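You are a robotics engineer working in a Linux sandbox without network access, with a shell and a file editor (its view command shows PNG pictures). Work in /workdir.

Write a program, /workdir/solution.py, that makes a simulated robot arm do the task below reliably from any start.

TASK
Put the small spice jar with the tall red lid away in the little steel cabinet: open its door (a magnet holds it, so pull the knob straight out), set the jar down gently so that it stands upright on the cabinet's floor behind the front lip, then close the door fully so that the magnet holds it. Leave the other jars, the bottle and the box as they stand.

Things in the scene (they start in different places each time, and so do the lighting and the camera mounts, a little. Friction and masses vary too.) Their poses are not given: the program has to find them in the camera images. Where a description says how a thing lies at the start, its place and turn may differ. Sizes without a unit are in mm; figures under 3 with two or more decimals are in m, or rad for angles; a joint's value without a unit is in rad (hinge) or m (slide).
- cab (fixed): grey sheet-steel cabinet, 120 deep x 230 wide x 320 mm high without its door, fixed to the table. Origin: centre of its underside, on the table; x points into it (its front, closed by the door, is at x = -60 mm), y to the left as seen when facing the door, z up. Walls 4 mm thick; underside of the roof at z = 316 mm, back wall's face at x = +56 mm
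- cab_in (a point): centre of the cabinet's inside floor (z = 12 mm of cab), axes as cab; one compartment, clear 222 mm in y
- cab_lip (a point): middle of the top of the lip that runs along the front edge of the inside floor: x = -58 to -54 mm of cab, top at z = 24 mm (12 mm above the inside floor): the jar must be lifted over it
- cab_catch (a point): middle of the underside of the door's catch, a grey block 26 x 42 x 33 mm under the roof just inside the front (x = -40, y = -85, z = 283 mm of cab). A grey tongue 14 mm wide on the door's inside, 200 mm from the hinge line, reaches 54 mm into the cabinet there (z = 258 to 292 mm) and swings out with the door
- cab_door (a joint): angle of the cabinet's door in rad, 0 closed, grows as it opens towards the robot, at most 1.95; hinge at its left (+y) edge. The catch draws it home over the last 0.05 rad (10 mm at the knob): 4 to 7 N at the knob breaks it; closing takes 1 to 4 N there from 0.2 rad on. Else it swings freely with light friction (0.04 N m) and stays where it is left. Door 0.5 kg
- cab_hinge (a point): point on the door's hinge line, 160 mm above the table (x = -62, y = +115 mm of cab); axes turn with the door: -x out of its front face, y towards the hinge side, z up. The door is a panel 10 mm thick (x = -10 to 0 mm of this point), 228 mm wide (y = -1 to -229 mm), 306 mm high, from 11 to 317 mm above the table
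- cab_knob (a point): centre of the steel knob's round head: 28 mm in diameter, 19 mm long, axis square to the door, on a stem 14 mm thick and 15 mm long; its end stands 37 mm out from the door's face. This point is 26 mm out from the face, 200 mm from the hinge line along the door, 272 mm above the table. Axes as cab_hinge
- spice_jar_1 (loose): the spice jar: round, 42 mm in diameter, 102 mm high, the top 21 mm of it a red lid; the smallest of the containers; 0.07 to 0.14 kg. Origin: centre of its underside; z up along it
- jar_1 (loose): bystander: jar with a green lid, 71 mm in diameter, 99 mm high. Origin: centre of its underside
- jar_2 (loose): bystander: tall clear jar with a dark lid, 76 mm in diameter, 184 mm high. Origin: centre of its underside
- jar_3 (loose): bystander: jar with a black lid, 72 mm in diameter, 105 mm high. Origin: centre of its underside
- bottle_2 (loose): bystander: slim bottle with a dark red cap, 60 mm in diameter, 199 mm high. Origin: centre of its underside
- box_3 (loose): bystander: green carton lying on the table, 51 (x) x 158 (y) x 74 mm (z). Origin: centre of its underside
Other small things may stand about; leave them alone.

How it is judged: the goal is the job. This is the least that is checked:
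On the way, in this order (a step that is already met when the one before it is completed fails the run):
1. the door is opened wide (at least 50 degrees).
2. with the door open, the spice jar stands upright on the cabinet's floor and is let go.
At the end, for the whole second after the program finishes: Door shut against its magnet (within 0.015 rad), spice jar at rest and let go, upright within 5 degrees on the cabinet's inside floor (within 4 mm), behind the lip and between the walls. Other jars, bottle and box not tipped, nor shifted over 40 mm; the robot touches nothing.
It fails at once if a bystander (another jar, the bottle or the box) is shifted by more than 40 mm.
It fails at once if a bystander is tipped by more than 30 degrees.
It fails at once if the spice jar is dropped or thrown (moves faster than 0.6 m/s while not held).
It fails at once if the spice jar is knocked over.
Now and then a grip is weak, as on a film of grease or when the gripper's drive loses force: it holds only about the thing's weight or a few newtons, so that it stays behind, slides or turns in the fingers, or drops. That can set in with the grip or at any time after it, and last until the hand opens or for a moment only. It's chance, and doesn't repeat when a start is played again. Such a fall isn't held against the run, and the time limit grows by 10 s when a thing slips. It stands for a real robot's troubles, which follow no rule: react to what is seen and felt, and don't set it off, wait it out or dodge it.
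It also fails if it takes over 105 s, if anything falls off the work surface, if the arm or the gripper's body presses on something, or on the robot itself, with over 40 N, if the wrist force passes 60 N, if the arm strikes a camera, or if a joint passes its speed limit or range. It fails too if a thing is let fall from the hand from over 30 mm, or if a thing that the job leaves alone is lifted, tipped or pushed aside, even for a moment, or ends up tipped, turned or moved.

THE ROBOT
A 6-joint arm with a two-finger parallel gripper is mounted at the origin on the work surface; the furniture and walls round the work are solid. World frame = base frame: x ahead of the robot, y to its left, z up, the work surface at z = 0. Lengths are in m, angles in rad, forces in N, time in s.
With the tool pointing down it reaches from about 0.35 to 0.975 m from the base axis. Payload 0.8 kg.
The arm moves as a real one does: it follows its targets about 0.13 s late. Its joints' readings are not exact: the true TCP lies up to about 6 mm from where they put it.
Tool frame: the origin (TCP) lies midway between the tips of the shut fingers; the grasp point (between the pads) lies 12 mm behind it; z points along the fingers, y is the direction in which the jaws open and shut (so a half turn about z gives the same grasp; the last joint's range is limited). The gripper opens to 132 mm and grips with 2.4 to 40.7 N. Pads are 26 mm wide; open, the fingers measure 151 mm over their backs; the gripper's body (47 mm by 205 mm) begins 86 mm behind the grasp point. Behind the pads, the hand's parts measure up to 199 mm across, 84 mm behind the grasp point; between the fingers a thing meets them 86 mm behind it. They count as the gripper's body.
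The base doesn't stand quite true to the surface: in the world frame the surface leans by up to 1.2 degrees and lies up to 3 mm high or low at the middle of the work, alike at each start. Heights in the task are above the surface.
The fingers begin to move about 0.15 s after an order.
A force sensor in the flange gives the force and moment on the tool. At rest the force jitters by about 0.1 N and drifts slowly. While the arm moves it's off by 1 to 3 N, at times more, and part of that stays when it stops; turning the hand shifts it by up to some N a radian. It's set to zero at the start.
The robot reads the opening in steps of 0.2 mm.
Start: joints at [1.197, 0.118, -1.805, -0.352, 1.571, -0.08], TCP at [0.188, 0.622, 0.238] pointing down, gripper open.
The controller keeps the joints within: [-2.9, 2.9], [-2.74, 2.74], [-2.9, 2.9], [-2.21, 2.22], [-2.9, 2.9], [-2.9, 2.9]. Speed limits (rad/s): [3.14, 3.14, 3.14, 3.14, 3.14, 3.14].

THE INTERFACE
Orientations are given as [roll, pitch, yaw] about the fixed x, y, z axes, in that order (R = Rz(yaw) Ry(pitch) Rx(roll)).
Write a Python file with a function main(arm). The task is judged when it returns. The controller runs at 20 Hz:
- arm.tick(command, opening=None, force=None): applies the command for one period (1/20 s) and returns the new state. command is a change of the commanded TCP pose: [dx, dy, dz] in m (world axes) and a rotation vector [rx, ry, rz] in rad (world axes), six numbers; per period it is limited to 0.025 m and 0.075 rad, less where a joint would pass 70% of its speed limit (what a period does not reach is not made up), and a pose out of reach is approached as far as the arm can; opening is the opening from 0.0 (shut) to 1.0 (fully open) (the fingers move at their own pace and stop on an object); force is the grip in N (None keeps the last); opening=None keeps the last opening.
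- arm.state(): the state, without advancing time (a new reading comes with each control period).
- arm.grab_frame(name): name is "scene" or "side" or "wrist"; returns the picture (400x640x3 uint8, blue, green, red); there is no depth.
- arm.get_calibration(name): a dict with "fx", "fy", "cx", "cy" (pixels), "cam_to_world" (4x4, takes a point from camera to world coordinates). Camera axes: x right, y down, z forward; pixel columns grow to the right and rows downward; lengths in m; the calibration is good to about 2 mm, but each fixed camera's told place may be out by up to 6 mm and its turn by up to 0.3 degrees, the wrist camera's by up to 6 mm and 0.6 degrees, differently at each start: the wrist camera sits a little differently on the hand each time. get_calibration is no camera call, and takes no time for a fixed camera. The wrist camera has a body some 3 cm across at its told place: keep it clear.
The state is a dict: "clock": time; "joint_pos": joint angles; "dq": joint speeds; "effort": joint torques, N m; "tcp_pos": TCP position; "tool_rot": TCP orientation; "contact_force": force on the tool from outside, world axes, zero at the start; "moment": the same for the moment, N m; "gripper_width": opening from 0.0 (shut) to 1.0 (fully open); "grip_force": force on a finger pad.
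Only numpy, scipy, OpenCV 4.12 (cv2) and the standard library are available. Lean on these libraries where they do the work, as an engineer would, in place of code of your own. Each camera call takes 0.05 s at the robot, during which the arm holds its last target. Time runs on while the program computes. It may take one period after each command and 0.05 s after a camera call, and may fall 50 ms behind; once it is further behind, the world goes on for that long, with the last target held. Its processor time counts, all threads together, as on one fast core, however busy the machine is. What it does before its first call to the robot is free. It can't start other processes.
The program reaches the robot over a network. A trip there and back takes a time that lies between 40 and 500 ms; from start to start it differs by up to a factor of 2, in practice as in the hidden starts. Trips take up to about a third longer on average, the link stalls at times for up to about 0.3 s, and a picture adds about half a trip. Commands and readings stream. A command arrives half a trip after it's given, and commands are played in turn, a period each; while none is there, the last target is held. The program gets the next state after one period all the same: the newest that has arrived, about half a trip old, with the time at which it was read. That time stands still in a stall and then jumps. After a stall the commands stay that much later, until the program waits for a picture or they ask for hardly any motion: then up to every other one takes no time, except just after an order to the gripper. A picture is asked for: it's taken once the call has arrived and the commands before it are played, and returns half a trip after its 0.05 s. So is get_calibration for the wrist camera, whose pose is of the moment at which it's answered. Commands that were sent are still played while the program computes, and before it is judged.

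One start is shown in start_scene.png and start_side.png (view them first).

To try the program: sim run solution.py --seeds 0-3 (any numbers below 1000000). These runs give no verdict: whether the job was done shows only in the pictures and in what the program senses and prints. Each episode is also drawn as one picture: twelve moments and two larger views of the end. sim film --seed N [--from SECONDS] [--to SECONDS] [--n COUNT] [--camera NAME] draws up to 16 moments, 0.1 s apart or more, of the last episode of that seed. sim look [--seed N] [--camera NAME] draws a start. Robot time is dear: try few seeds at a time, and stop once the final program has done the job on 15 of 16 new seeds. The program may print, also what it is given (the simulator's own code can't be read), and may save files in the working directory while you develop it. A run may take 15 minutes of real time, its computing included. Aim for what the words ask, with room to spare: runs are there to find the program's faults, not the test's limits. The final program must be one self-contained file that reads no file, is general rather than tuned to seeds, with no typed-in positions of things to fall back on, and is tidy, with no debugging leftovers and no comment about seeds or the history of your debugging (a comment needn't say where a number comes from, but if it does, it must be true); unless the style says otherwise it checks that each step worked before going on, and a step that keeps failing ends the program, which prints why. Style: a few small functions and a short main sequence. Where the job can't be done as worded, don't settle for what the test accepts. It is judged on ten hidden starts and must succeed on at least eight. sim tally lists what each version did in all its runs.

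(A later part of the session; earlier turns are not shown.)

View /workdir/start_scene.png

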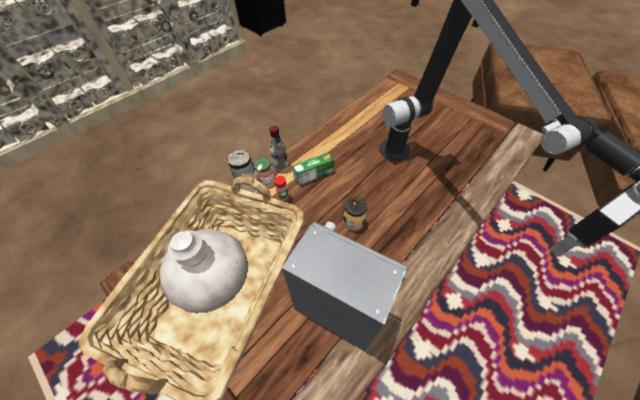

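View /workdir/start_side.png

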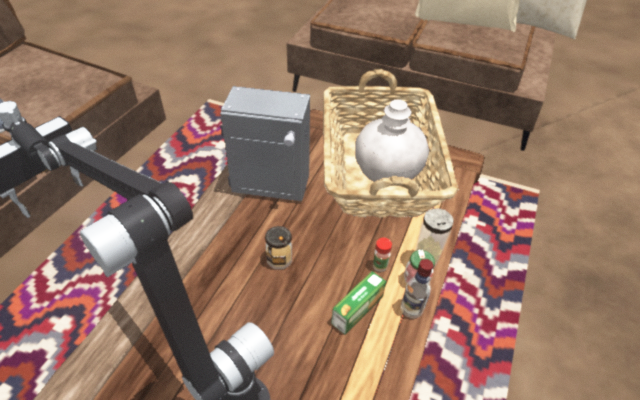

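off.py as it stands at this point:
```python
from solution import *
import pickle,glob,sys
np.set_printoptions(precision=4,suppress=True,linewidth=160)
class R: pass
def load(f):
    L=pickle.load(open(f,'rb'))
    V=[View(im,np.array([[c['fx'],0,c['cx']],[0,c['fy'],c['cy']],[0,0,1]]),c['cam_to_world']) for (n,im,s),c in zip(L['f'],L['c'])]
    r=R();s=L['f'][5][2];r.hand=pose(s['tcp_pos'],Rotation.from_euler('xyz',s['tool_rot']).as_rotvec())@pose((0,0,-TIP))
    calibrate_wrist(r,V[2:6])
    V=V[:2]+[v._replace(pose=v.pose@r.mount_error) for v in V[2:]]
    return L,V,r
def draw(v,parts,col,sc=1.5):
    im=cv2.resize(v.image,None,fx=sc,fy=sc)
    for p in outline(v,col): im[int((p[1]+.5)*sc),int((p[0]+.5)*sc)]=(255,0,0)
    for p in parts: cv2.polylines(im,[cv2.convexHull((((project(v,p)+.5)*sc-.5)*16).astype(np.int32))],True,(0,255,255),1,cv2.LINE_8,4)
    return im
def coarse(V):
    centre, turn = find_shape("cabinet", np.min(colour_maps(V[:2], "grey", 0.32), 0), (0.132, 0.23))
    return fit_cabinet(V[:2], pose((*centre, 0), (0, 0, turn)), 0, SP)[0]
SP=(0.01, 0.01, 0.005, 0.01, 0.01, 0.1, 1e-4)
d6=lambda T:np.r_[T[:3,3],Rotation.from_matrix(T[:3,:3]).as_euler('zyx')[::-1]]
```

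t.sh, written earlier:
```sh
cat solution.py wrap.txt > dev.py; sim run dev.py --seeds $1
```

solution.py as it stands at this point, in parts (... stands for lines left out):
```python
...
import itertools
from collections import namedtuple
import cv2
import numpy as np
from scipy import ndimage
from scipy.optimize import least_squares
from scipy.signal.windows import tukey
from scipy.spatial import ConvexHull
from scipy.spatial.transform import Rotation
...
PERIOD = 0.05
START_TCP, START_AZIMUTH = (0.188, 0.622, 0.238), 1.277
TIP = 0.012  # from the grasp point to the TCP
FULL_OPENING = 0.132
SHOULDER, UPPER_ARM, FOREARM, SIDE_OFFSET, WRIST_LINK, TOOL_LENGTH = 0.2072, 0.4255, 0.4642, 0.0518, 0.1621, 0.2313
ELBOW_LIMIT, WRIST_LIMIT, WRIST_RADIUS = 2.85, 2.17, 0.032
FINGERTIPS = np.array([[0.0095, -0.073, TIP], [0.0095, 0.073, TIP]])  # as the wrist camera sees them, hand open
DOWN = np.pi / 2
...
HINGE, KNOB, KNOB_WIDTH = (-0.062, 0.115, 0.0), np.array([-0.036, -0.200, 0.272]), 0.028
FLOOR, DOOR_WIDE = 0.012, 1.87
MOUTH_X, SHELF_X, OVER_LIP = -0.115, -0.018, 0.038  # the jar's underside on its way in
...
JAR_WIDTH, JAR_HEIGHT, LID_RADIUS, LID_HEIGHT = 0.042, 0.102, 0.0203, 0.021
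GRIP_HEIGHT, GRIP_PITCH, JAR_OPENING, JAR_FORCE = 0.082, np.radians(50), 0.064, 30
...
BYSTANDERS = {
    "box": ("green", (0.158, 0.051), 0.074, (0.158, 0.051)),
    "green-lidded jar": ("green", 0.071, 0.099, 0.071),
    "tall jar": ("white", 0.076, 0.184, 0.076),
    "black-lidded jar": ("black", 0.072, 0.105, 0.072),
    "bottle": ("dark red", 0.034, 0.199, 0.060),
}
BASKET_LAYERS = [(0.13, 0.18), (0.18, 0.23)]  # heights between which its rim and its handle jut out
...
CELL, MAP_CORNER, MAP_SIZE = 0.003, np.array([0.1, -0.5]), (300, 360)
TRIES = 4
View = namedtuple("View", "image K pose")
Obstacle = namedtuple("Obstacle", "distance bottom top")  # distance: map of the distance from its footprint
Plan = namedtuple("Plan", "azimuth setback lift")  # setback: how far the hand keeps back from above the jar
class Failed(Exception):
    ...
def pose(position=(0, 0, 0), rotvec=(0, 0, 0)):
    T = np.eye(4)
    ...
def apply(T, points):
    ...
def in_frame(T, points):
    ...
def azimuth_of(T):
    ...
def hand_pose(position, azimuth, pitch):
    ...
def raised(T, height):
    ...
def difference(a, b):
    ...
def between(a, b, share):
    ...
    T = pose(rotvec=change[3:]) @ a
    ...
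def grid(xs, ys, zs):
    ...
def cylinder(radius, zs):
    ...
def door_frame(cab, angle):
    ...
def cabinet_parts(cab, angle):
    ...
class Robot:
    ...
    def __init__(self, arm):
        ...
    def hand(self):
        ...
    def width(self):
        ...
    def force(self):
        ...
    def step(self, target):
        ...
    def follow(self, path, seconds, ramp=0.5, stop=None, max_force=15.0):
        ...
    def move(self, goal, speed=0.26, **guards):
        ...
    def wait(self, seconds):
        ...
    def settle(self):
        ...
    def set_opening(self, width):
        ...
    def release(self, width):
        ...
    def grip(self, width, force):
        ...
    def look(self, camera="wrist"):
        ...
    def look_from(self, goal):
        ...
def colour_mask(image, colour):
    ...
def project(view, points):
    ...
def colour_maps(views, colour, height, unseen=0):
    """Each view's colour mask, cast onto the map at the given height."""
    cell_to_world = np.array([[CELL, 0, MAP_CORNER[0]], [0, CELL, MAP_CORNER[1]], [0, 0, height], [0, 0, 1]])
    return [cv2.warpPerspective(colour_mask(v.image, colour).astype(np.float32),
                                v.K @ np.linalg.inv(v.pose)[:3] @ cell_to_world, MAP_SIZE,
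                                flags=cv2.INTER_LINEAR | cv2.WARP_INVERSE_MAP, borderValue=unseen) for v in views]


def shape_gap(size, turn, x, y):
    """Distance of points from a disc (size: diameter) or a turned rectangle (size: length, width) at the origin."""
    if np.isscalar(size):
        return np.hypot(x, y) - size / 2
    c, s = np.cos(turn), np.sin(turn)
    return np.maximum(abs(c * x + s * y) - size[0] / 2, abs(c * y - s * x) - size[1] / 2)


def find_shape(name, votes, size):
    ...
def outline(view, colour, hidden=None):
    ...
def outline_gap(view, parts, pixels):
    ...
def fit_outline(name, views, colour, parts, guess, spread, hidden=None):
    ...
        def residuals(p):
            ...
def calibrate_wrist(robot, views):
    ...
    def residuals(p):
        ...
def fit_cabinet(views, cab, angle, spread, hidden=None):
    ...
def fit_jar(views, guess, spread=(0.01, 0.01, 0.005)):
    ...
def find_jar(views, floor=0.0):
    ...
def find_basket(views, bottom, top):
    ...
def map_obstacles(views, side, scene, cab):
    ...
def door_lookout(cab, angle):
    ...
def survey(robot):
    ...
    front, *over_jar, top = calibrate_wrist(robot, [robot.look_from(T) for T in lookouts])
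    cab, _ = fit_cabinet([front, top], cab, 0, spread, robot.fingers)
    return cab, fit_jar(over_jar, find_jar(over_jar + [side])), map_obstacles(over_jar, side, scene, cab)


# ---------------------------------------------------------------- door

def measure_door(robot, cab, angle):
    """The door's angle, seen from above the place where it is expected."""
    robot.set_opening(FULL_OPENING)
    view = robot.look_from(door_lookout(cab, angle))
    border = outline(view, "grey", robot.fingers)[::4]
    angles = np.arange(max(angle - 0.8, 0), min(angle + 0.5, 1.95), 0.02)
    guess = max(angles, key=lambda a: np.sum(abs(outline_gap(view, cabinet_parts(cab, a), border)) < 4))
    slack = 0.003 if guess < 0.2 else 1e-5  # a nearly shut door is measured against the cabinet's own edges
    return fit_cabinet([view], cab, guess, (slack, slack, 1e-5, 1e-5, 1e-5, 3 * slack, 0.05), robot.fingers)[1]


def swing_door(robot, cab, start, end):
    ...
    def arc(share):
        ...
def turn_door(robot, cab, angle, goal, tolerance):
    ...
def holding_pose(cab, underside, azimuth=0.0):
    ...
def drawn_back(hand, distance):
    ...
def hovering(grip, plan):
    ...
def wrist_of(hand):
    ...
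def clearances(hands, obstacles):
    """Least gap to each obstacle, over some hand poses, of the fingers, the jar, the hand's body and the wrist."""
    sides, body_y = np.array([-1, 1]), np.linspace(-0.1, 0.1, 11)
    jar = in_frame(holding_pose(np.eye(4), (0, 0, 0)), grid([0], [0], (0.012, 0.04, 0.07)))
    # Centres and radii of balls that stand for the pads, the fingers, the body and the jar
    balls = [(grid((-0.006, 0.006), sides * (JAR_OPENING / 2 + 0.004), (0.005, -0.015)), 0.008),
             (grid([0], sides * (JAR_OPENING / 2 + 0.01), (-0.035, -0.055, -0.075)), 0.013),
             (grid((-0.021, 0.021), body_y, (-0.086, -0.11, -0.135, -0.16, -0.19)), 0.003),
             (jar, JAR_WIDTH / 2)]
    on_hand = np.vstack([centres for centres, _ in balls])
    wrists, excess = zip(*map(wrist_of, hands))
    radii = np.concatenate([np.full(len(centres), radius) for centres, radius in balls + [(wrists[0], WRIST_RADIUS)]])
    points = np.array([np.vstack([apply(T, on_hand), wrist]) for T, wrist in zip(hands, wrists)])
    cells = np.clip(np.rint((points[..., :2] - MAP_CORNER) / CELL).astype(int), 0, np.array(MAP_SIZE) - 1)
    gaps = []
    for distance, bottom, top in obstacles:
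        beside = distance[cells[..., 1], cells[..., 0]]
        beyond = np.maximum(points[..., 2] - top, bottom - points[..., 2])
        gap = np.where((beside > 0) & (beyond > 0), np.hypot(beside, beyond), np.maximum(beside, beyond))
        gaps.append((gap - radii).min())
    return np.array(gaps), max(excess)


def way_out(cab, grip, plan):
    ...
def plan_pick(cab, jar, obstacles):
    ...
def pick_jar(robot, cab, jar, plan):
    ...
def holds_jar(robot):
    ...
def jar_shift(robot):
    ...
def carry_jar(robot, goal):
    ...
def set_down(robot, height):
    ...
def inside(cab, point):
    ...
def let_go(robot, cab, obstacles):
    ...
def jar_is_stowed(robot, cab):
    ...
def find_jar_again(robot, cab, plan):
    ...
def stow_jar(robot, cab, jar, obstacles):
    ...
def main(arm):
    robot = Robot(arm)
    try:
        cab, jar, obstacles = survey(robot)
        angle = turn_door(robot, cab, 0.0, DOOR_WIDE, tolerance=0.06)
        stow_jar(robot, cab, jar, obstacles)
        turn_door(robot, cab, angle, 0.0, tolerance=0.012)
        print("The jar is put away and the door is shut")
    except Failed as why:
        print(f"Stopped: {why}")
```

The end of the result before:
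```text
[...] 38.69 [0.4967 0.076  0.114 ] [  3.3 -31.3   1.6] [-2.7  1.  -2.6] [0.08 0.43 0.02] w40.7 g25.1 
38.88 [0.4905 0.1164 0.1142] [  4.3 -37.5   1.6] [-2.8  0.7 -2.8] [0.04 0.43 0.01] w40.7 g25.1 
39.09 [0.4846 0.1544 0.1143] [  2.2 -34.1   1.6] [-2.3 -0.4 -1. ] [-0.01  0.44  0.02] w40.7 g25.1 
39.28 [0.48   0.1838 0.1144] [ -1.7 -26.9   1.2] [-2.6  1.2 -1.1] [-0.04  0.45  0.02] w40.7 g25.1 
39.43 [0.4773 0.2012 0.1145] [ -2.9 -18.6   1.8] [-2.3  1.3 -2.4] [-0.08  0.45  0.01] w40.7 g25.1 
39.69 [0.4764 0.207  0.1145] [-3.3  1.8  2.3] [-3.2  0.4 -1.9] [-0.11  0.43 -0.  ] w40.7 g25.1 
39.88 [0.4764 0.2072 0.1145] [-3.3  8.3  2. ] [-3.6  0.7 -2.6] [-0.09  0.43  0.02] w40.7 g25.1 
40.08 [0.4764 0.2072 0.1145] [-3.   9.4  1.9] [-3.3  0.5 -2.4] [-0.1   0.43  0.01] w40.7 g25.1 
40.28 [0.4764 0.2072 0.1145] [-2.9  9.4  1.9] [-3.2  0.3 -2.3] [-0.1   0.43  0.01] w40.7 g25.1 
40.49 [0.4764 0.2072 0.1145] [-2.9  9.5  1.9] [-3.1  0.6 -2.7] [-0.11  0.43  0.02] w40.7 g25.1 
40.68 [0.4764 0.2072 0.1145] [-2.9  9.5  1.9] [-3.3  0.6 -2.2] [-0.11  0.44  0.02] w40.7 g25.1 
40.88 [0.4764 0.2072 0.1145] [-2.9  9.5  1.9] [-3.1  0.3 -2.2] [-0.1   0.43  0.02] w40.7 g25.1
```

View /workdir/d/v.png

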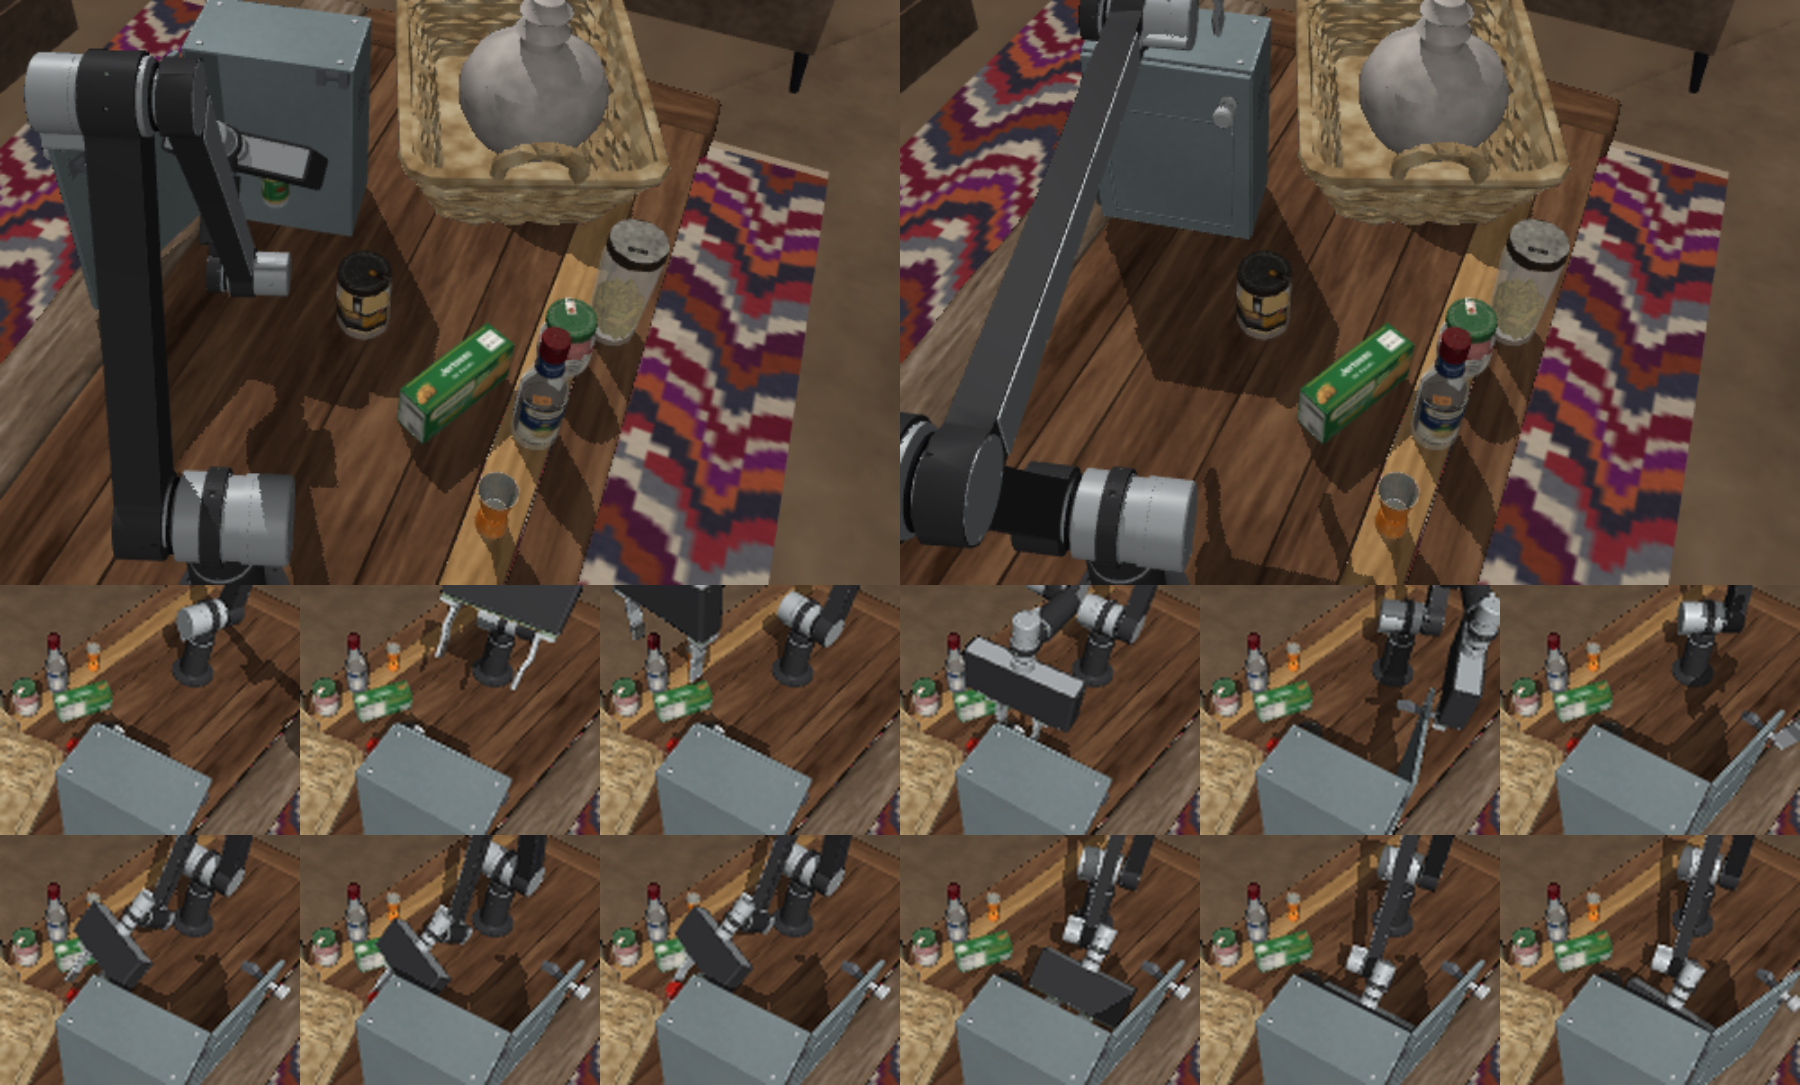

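```bash
cd /workdir; python3 - <<'E'
import cv2,numpy as np
a=cv2.imread('pics/film_6_11.png');b=cv2.imread('pics/film_10_11.png')
d=np.clip(cv2.absdiff(a[675:,600:],b[675:,600:]).astype(int)*4,0,255).astype(np.uint8)
f=lambda i:a[i//4*225:i//4*225+225,i%4*300:i%4*300+300]
e=np.vstack([np.hstack([np.clip(cv2.absdiff(f(0),f(i)).astype(int)*4,0,255).astype(np.uint8) for i in r]) for r in ((6,7,8),(9,10,11))])
cv2.imwrite('d/v.png',cv2.resize(np.hstack([d,e]),None,fx=1.25,fy=1.25))
E
```

View /workdir/d/v.png

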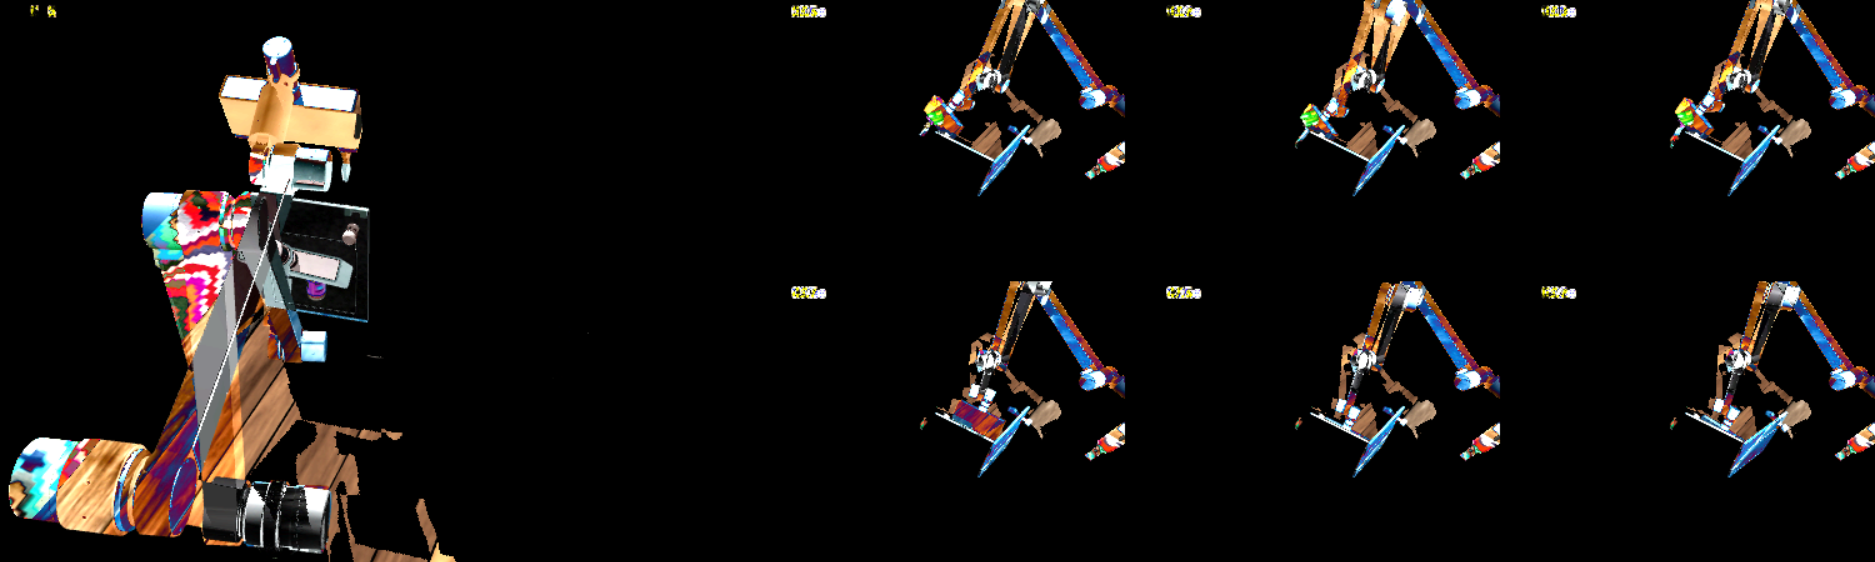

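```bash
cd /workdir; python3 - <<'E'
s=open('solution.py').read()
def rep(a,b):
    global s
    assert a in s,a
    s=s.replace(a,b)
rep('''    cells = np.clip(np.rint((points[..., :2] - MAP_CORNER) / CELL).astype(int), 0, np.array(MAP_SIZE) - 1)
''','')
rep("beside = distance[cells[..., 1], cells[..., 0]]","beside = read_map(distance, points)")
rep('''def shape_gap(''','''def read_map(values, points):
    cells = np.clip(np.rint((points[..., :2] - MAP_CORNER) / CELL).astype(int), 0, np.array(MAP_SIZE) - 1)
    return values[cells[..., 1], cells[..., 0]]


def shape_gap(''')
rep('''def measure_door(''','''def check_door_swing(cab, obstacles):
    """Make sure that the door can open without pushing a bystander."""
    panel = grid([-0.005], np.linspace(-0.229, 0, 12), [0.05])
    swept = np.array([apply(door_frame(cab, angle), panel) for angle in np.linspace(0, DOOR_WIDE, 100)])
    for name, obstacle in zip(BYSTANDERS, obstacles):
        if read_map(obstacle.distance, swept).min() < 0:
            raise Failed(f"the {name} stands in the door's way and may not be moved")


def measure_door(''')
rep('''        angle = turn_door(robot, cab, 0.0''','''        check_door_swing(cab, obstacles)
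        angle = turn_door(robot, cab, 0.0''')
open('solution.py','w').write(s)
E
sim run solution.py --seeds 103 | grep -v drawn; sim run solution.py --seeds 300-307 | grep -v drawn
```

```text
seed 103: ran (14.94 s, 0.66 s of it while the program computed)
  peaks (forces smoothed over 0.04 s; joint_speed as a share of its limit): {'wrist_N': 1.85, 'joint_speed': 0.23}
  printed:
    Stopped: the black-lidded jar stands in the door's way and may not be moved
1 run
seed 300: ran (65.34 s, 1.36 s of it while the program computed)
  peaks (forces smoothed over 0.04 s; joint_speed as a share of its limit): {'wrist_N': 12.35, 'joint_speed': 0.57}
  printed:
    The door stands at 1.885 rad
    Gripping the jar with 15 mm to spare
    The jar stands at x = -15, y = -1, z = 7 mm of the cabinet
    The door stands at -0.001 rad
    The jar is put away and the door is shut
seed 301: ran (14.12 s, 0.74 s of it while the program computed)
  peaks (forces smoothed over 0.04 s; joint_speed as a share of its limit): {'wrist_N': 1.71, 'joint_speed': 0.25}
  printed:
    Stopped: the black-lidded jar stands in the door's way and may not be moved
seed 302: ran (64.78 s, 1.39 s of it while the program computed)
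  peaks (forces smoothed over 0.04 s; joint_speed as a share of its limit): {'wrist_N': 11.14, 'joint_speed': 0.64}
  printed:
    The door stands at 1.872 rad
    Gripping the jar with 16 mm to spare
    The jar stands at x = -14, y = -2, z = 6 mm of the cabinet
    The door stands at -0.000 rad
    The jar is put away and the door is shut
seed 303: ran (65.43 s, 1.36 s of it while the program computed)
  peaks (forces smoothed over 0.04 s; joint_speed as a share of its limit): {'wrist_N': 11.53, 'joint_speed': 0.51}
  printed:
    The door stands at 1.872 rad
    Gripping the jar with 18 mm to spare
    The jar stands at x = -16, y = -1, z = 7 mm of the cabinet
    The door stands at -0.002 rad
    The jar is put away and the door is shut
seed 304: ran (67.58 s, 1.48 s of it while the program computed)
  peaks (forces smoothed over 0.04 s; joint_speed as a share of its limit): {'wrist_N': 12.17, 'joint_speed': 0.46}
  printed:
    The door stands at 1.871 rad
    Gripping the jar with 15 mm to spare
    The jar stands at x = -15, y = -1, z = 7 mm of the cabinet
    The door stands at -0.001 rad
    The jar is put away and the door is shut
seed 305: ran (65.02 s, 1.29 s of it while the program computed)
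  peaks (forces smoothed over 0.04 s; joint_speed as a share of its limit): {'wrist_N': 16.22, 'joint_speed': 0.52}
  printed:
    The door stands at 1.882 rad
    Gripping the jar with 16 mm to spare
    The jar stands at x = -13, y = -1, z = 5 mm of the cabinet
    The door stands at -0.000 rad
    The jar is put away and the door is shut
seed 306: ran (79.53 s, 2.0 s of it while the program computed)
  peaks (forces smoothed over 0.04 s; joint_speed as a share of its limit): {'wrist_N': 10.43, 'joint_speed': 0.6}
  printed:
    The door stands at 1.885 rad
    Gripping the jar with 13 mm to spare
    With the jar: the jar slips in the grip
    Gripping the jar with 13 mm to spare
    The jar stands at x = -16, y = -1, z = 8 mm of the cabinet
    The door stands at -0.001 rad
    The jar is put away and the door is shut
seed 307: ran (64.92 s, 1.57 s of it while the program computed)
  peaks (forces smoothed over 0.04 s; joint_speed as a share of its limit): {'wrist_N': 15.21, 'joint_speed': 0.41}
  printed:
    The door stands at 1.873 rad
    Gripping the jar with 12 mm to spare
    The jar stands at x = -16, y = -0, z = 10 mm of the cabinet
    The door stands at 0.003 rad
    The jar is put away and the door is shut
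8 run
```

```bash
cd /workdir; cat > a15.py <<'E'
from off import *
import subprocess
L,V,r=load('d/r_20293582.pk');G={}
for s in [301,103,102]+list(range(400,470)):
    p=subprocess.run(f'sim look --seed {s} --camera side',shell=True,capture_output=True,text=True).stdout.split()[-1]
    v=V[1]._replace(image=cv2.imread(p))
    try:
        best=None
        m=colour_mask(v.image,'grey');n,lab=cv2.connectedComponents(cv2.morphologyEx(m.astype(np.uint8),cv2.MORPH_OPEN,np.ones((9,9))))
        ys,xs=np.nonzero(lab==lab[150,268]);d=v.pose[:3,:3]@np.linalg.inv(v.K)@[xs.mean(),ys.mean(),1];c=v.pose[:3,3]+d*(.17-v.pose[2,3])/d[2]
        cab=pose((c[0],c[1],0),(0,0,.33))
        for _ in range(2): cab=fit_cabinet([v],cab,0,(.02,.02,1e-5,1e-5,1e-5,.2,1e-5))[0]
        vt=colour_maps([v],'black',.105)[0];vt[:,:70]=0;vt[:,125:]=0;vt[:150]=0;vt[225:]=0
        j,_=find_shape('b',vt,.072);q=in_frame(cab,np.r_[j,0])-HINGE
        G[s]=round((np.hypot(*q[:2])-.2292-.036)*1000)
        if G[s]<10 or s<400: print(s,G[s],'bearing',round(np.degrees(np.arctan2(-q[0],-q[1]))))
    except Exception as e: print(s,e)
print(sorted(g for s,g in G.items() if s>=400))
E
python3 a15.py
```

```bash
cd /workdir; sim film --seed 301 --from 4 --to 14 --n 6 --camera wrist | tail -1 | cut -d' ' -f2 | xargs -I{} cp {} d/v.png
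```

View /workdir/d/v.png

```text
301 7 bearing 54
103 3 bearing 47
102 20 bearing 44
[15, 15, 21, 26, 29, 31, 34, 35, 36, 38, 40, 42, 43, 45, 46, 49, 50, 50, 50, 51, 53, 54, 54, 54, 56, 56, 58, 58, 60, 60, 62, 63, 65, 65, 69, 70, 71, 74, 76, 77, 77, 78, 78, 81, 82, 82, 82, 84, 84, 86, 86, 86, 95, 96, 97, 97, 97, 97, 97, 101, 104, 115, 119, 123, 123, 123, 127, 127, 134, 146]
```

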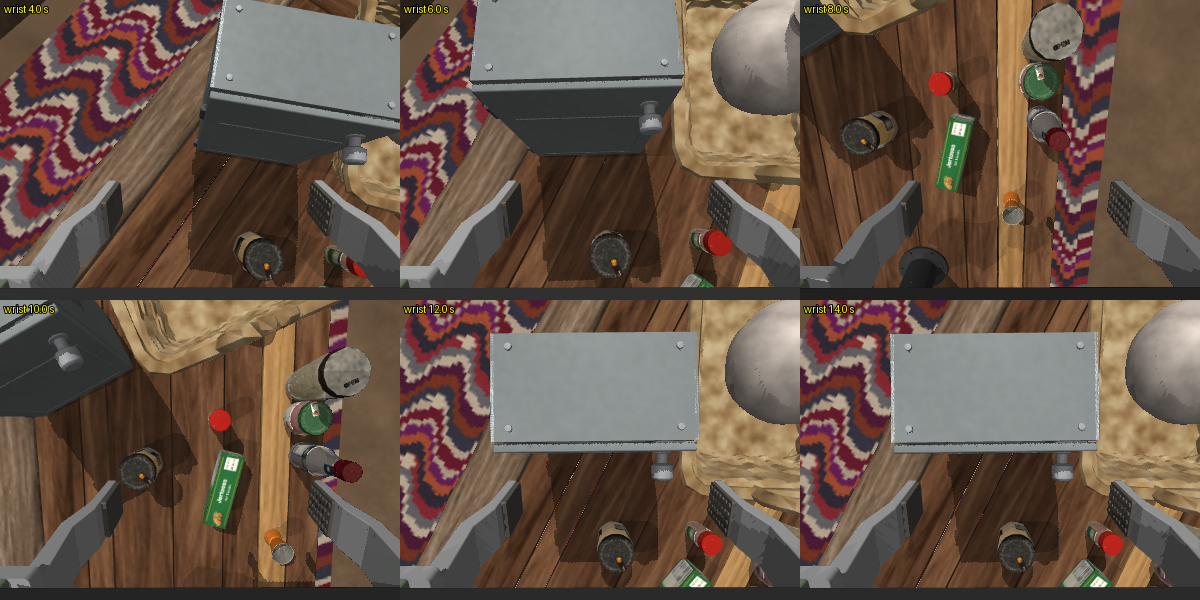

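```bash
cd /workdir; sim run solution.py --seeds 308-315 | grep -v drawn; sim tally solution.py | tail -2
```

```text
seed 308: ran (67.15 s, 1.62 s of it while the program computed)
  peaks (forces smoothed over 0.04 s; joint_speed as a share of its limit): {'wrist_N': 8.63, 'joint_speed': 0.46}
  printed:
    The door stands at 1.872 rad
    Gripping the jar with 14 mm to spare
    The jar stands at x = -16, y = -1, z = 7 mm of the cabinet
    The door stands at 0.000 rad
    The jar is put away and the door is shut
seed 309: ran (14.39 s, 0.73 s of it while the program computed)
  peaks (forces smoothed over 0.04 s; joint_speed as a share of its limit): {'wrist_N': 1.77, 'joint_speed': 0.24}
  printed:
    Stopped: the black-lidded jar stands in the door's way and may not be moved
seed 310: ran (69.06 s, 1.53 s of it while the program computed)
  peaks (forces smoothed over 0.04 s; joint_speed as a share of its limit): {'wrist_N': 13.93, 'joint_speed': 0.43}
  printed:
    The door stands at 1.884 rad
    Gripping the jar with 12 mm to spare
    The jar stands at x = -17, y = 0, z = 10 mm of the cabinet
    The door stands at -0.001 rad
    The jar is put away and the door is shut
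seed 311: ran (65.88 s, 1.44 s of it while the program computed)
  peaks (forces smoothed over 0.04 s; joint_speed as a share of its limit): {'wrist_N': 15.27, 'joint_speed': 0.42}
  printed:
    The door stands at 1.874 rad
    Gripping the jar with 17 mm to spare
    The jar stands at x = -15, y = -1, z = 7 mm of the cabinet
    The door stands at -0.001 rad
    The jar is put away and the door is shut
seed 312: ran (61.94 s, 1.44 s of it while the program computed)
  peaks (forces smoothed over 0.04 s; joint_speed as a share of its limit): {'wrist_N': 13.13, 'joint_speed': 0.5}
  printed:
    The door stands at 1.881 rad
    Gripping the jar with 14 mm to spare
    The jar stands at x = -13, y = -1, z = 4 mm of the cabinet
    The door stands at 0.000 rad
    The jar is put away and the door is shut
seed 313: ran (63.47 s, 1.37 s of it while the program computed)
  peaks (forces smoothed over 0.04 s; joint_speed as a share of its limit): {'wrist_N': 13.03, 'joint_speed': 0.56}
  printed:
    The door stands at 1.888 rad
    Gripping the jar with 14 mm to spare
    The jar stands at x = -16, y = -1, z = 9 mm of the cabinet
    The door stands at -0.000 rad
    The jar is put away and the door is shut
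seed 314: ran (67.0 s, 1.46 s of it while the program computed)
  peaks (forces smoothed over 0.04 s; joint_speed as a share of its limit): {'wrist_N': 13.03, 'joint_speed': 0.44}
  printed:
    The door stands at 1.881 rad
    Gripping the jar with 15 mm to spare
    The jar stands at x = -14, y = -1, z = 6 mm of the cabinet
    The door stands at 0.000 rad
    The jar is put away and the door is shut
seed 315: ran (65.83 s, 1.56 s of it while the program computed)
  peaks (forces smoothed over 0.04 s; joint_speed as a share of its limit): {'wrist_N': 15.0, 'joint_speed': 0.46}
  printed:
    The door stands at 1.866 rad
    Gripping the jar with 16 mm to spare
    The jar stands at x = -15, y = -2, z = 7 mm of the cabinet
    The door stands at -0.002 rad
    The jar is put away and the door is shut
8 run
version 11, solution.py: 16 runs, on seeds 200-215; peak wrist force 19 N, highest fall 0 mm, largest shift of a thing to be left alone 2 mm
version 12, solution.py as it stands: 17 runs, on seeds 103,300-315; peak wrist force 16 N, highest fall 0 mm, largest shift of a thing to be left alone 2 mm
```

```bash
cd /workdir; cat solution.py > sv.py; cat >> sv.py <<'E'

def main(arm):
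    robot=Robot(arm);cab,jar,ob=survey(robot)
    d=ob[3].distance;iy,ix=np.unravel_index(d.argmin(),d.shape);p=np.r_[MAP_CORNER+CELL*np.array([ix,iy]),0]
    v=robot.look();lid=cylinder(.036,[.105])
    cv2.imwrite('d/sv_%d.png'%(p[0]*1e4+cab[0,3]*1e6),cv2.polylines(v.image.copy(),[cv2.convexHull((project(v,lid+p)*16).astype(np.int32))],True,(0,255,255),1,cv2.LINE_AA,4))
    q=in_frame(cab,p)-HINGE
    panel=grid((-.01,0),np.linspace(-.229,0,60),[.05])
    free=[a for a in np.arange(0,1.9,.01) if read_map(d,apply(door_frame(cab,a),panel)).min()<0]
    print('gap',np.hypot(*q[:2])-.2292-.036,'bearing',np.degrees(np.arctan2(-q[0],-q[1])),'touch at',np.degrees(free[:1]))
E
sim run sv.py --seeds 301,309 | grep -v drawn; python3 -c "
import cv2,glob,numpy as np
cv2.imwrite('d/v.png',cv2.resize(np.hstack([cv2.imread(f)[150:,200:520] for f in glob.glob('d/sv_*')]),None,fx=2.5,fy=2.5))"
```

View /workdir/d/v.png

```text
seed 301: ran (14.48 s, 0.72 s of it while the program computed)
  peaks (forces smoothed over 0.04 s; joint_speed as a share of its limit): {'wrist_N': 1.71, 'joint_speed': 0.25}
  printed:
    gap -0.008333924756202309 bearing 52.552145766301614 touch at [45.26366582]
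seed 309: ran (14.88 s, 0.74 s of it while the program computed)
  peaks (forces smoothed over 0.04 s; joint_speed as a share of its limit): {'wrist_N': 1.77, 'joint_speed': 0.24}
  printed:
    gap -0.008617259622399835 bearing 35.122443128005706 touch at [27.50197417]
2 run
```

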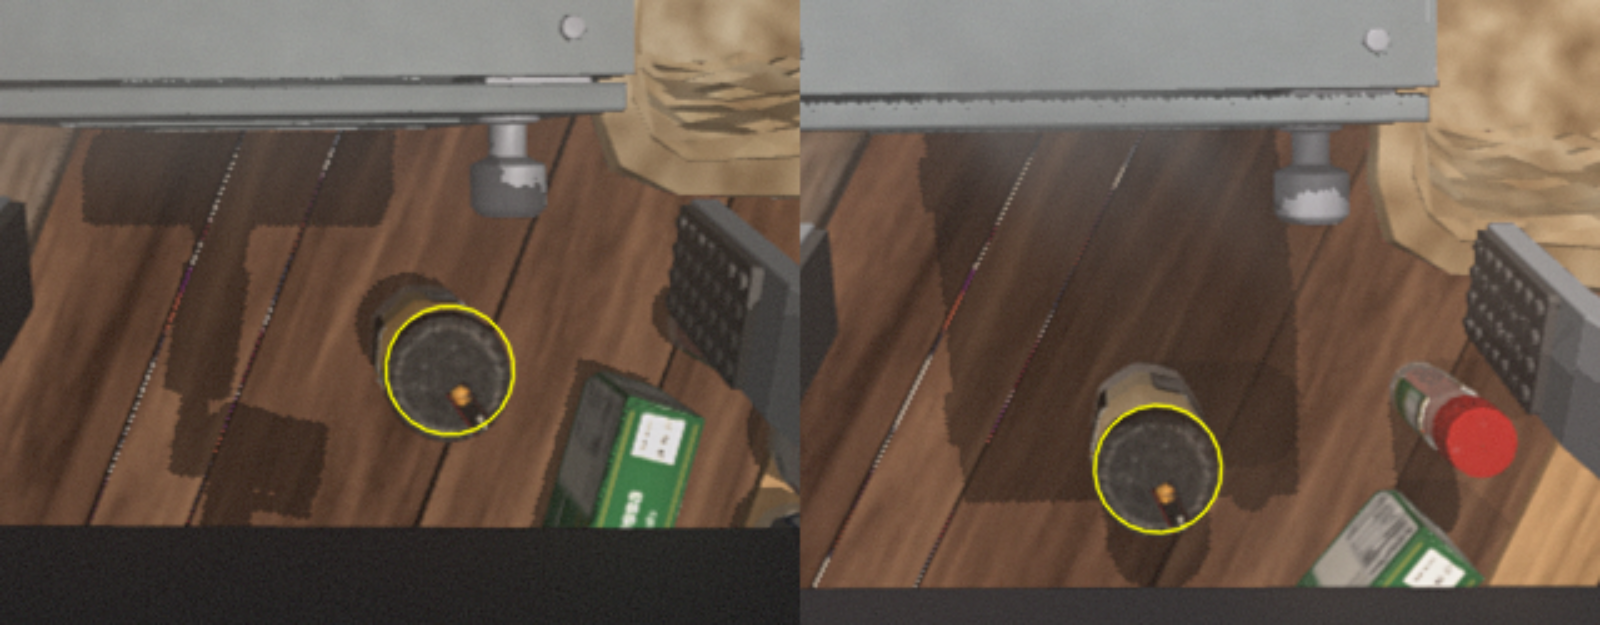

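```bash
cd /workdir; mkdir -p scratch; mv a*.py dev.py inj*.py off.py per.py probe*.py sv.py v.py t.sh wrap.txt d scratch/; rm -rf __pycache__; grep -nE "DBG|seed|open\(" solution.py; awk 'length>120' solution.py; wc -l solution.py; tail -14 solution.py; sim tally solution.py | grep stands
```

```text
674 solution.py
    raise Failed("the jar could not be put into the cabinet")


def main(arm):
    robot = Robot(arm)
    try:
        cab, jar, obstacles = survey(robot)
        check_door_swing(cab, obstacles)
        angle = turn_door(robot, cab, 0.0, DOOR_WIDE, tolerance=0.06)
        stow_jar(robot, cab, jar, obstacles)
        turn_door(robot, cab, angle, 0.0, tolerance=0.012)
        print("The jar is put away and the door is shut")
    except Failed as why:
        print(f"Stopped: {why}")
version 12, solution.py as it stands: 17 runs, on seeds 103,300-315; peak wrist force 16 N, highest fall 0 mm, largest shift of a thing to be left alone 2 mm
```

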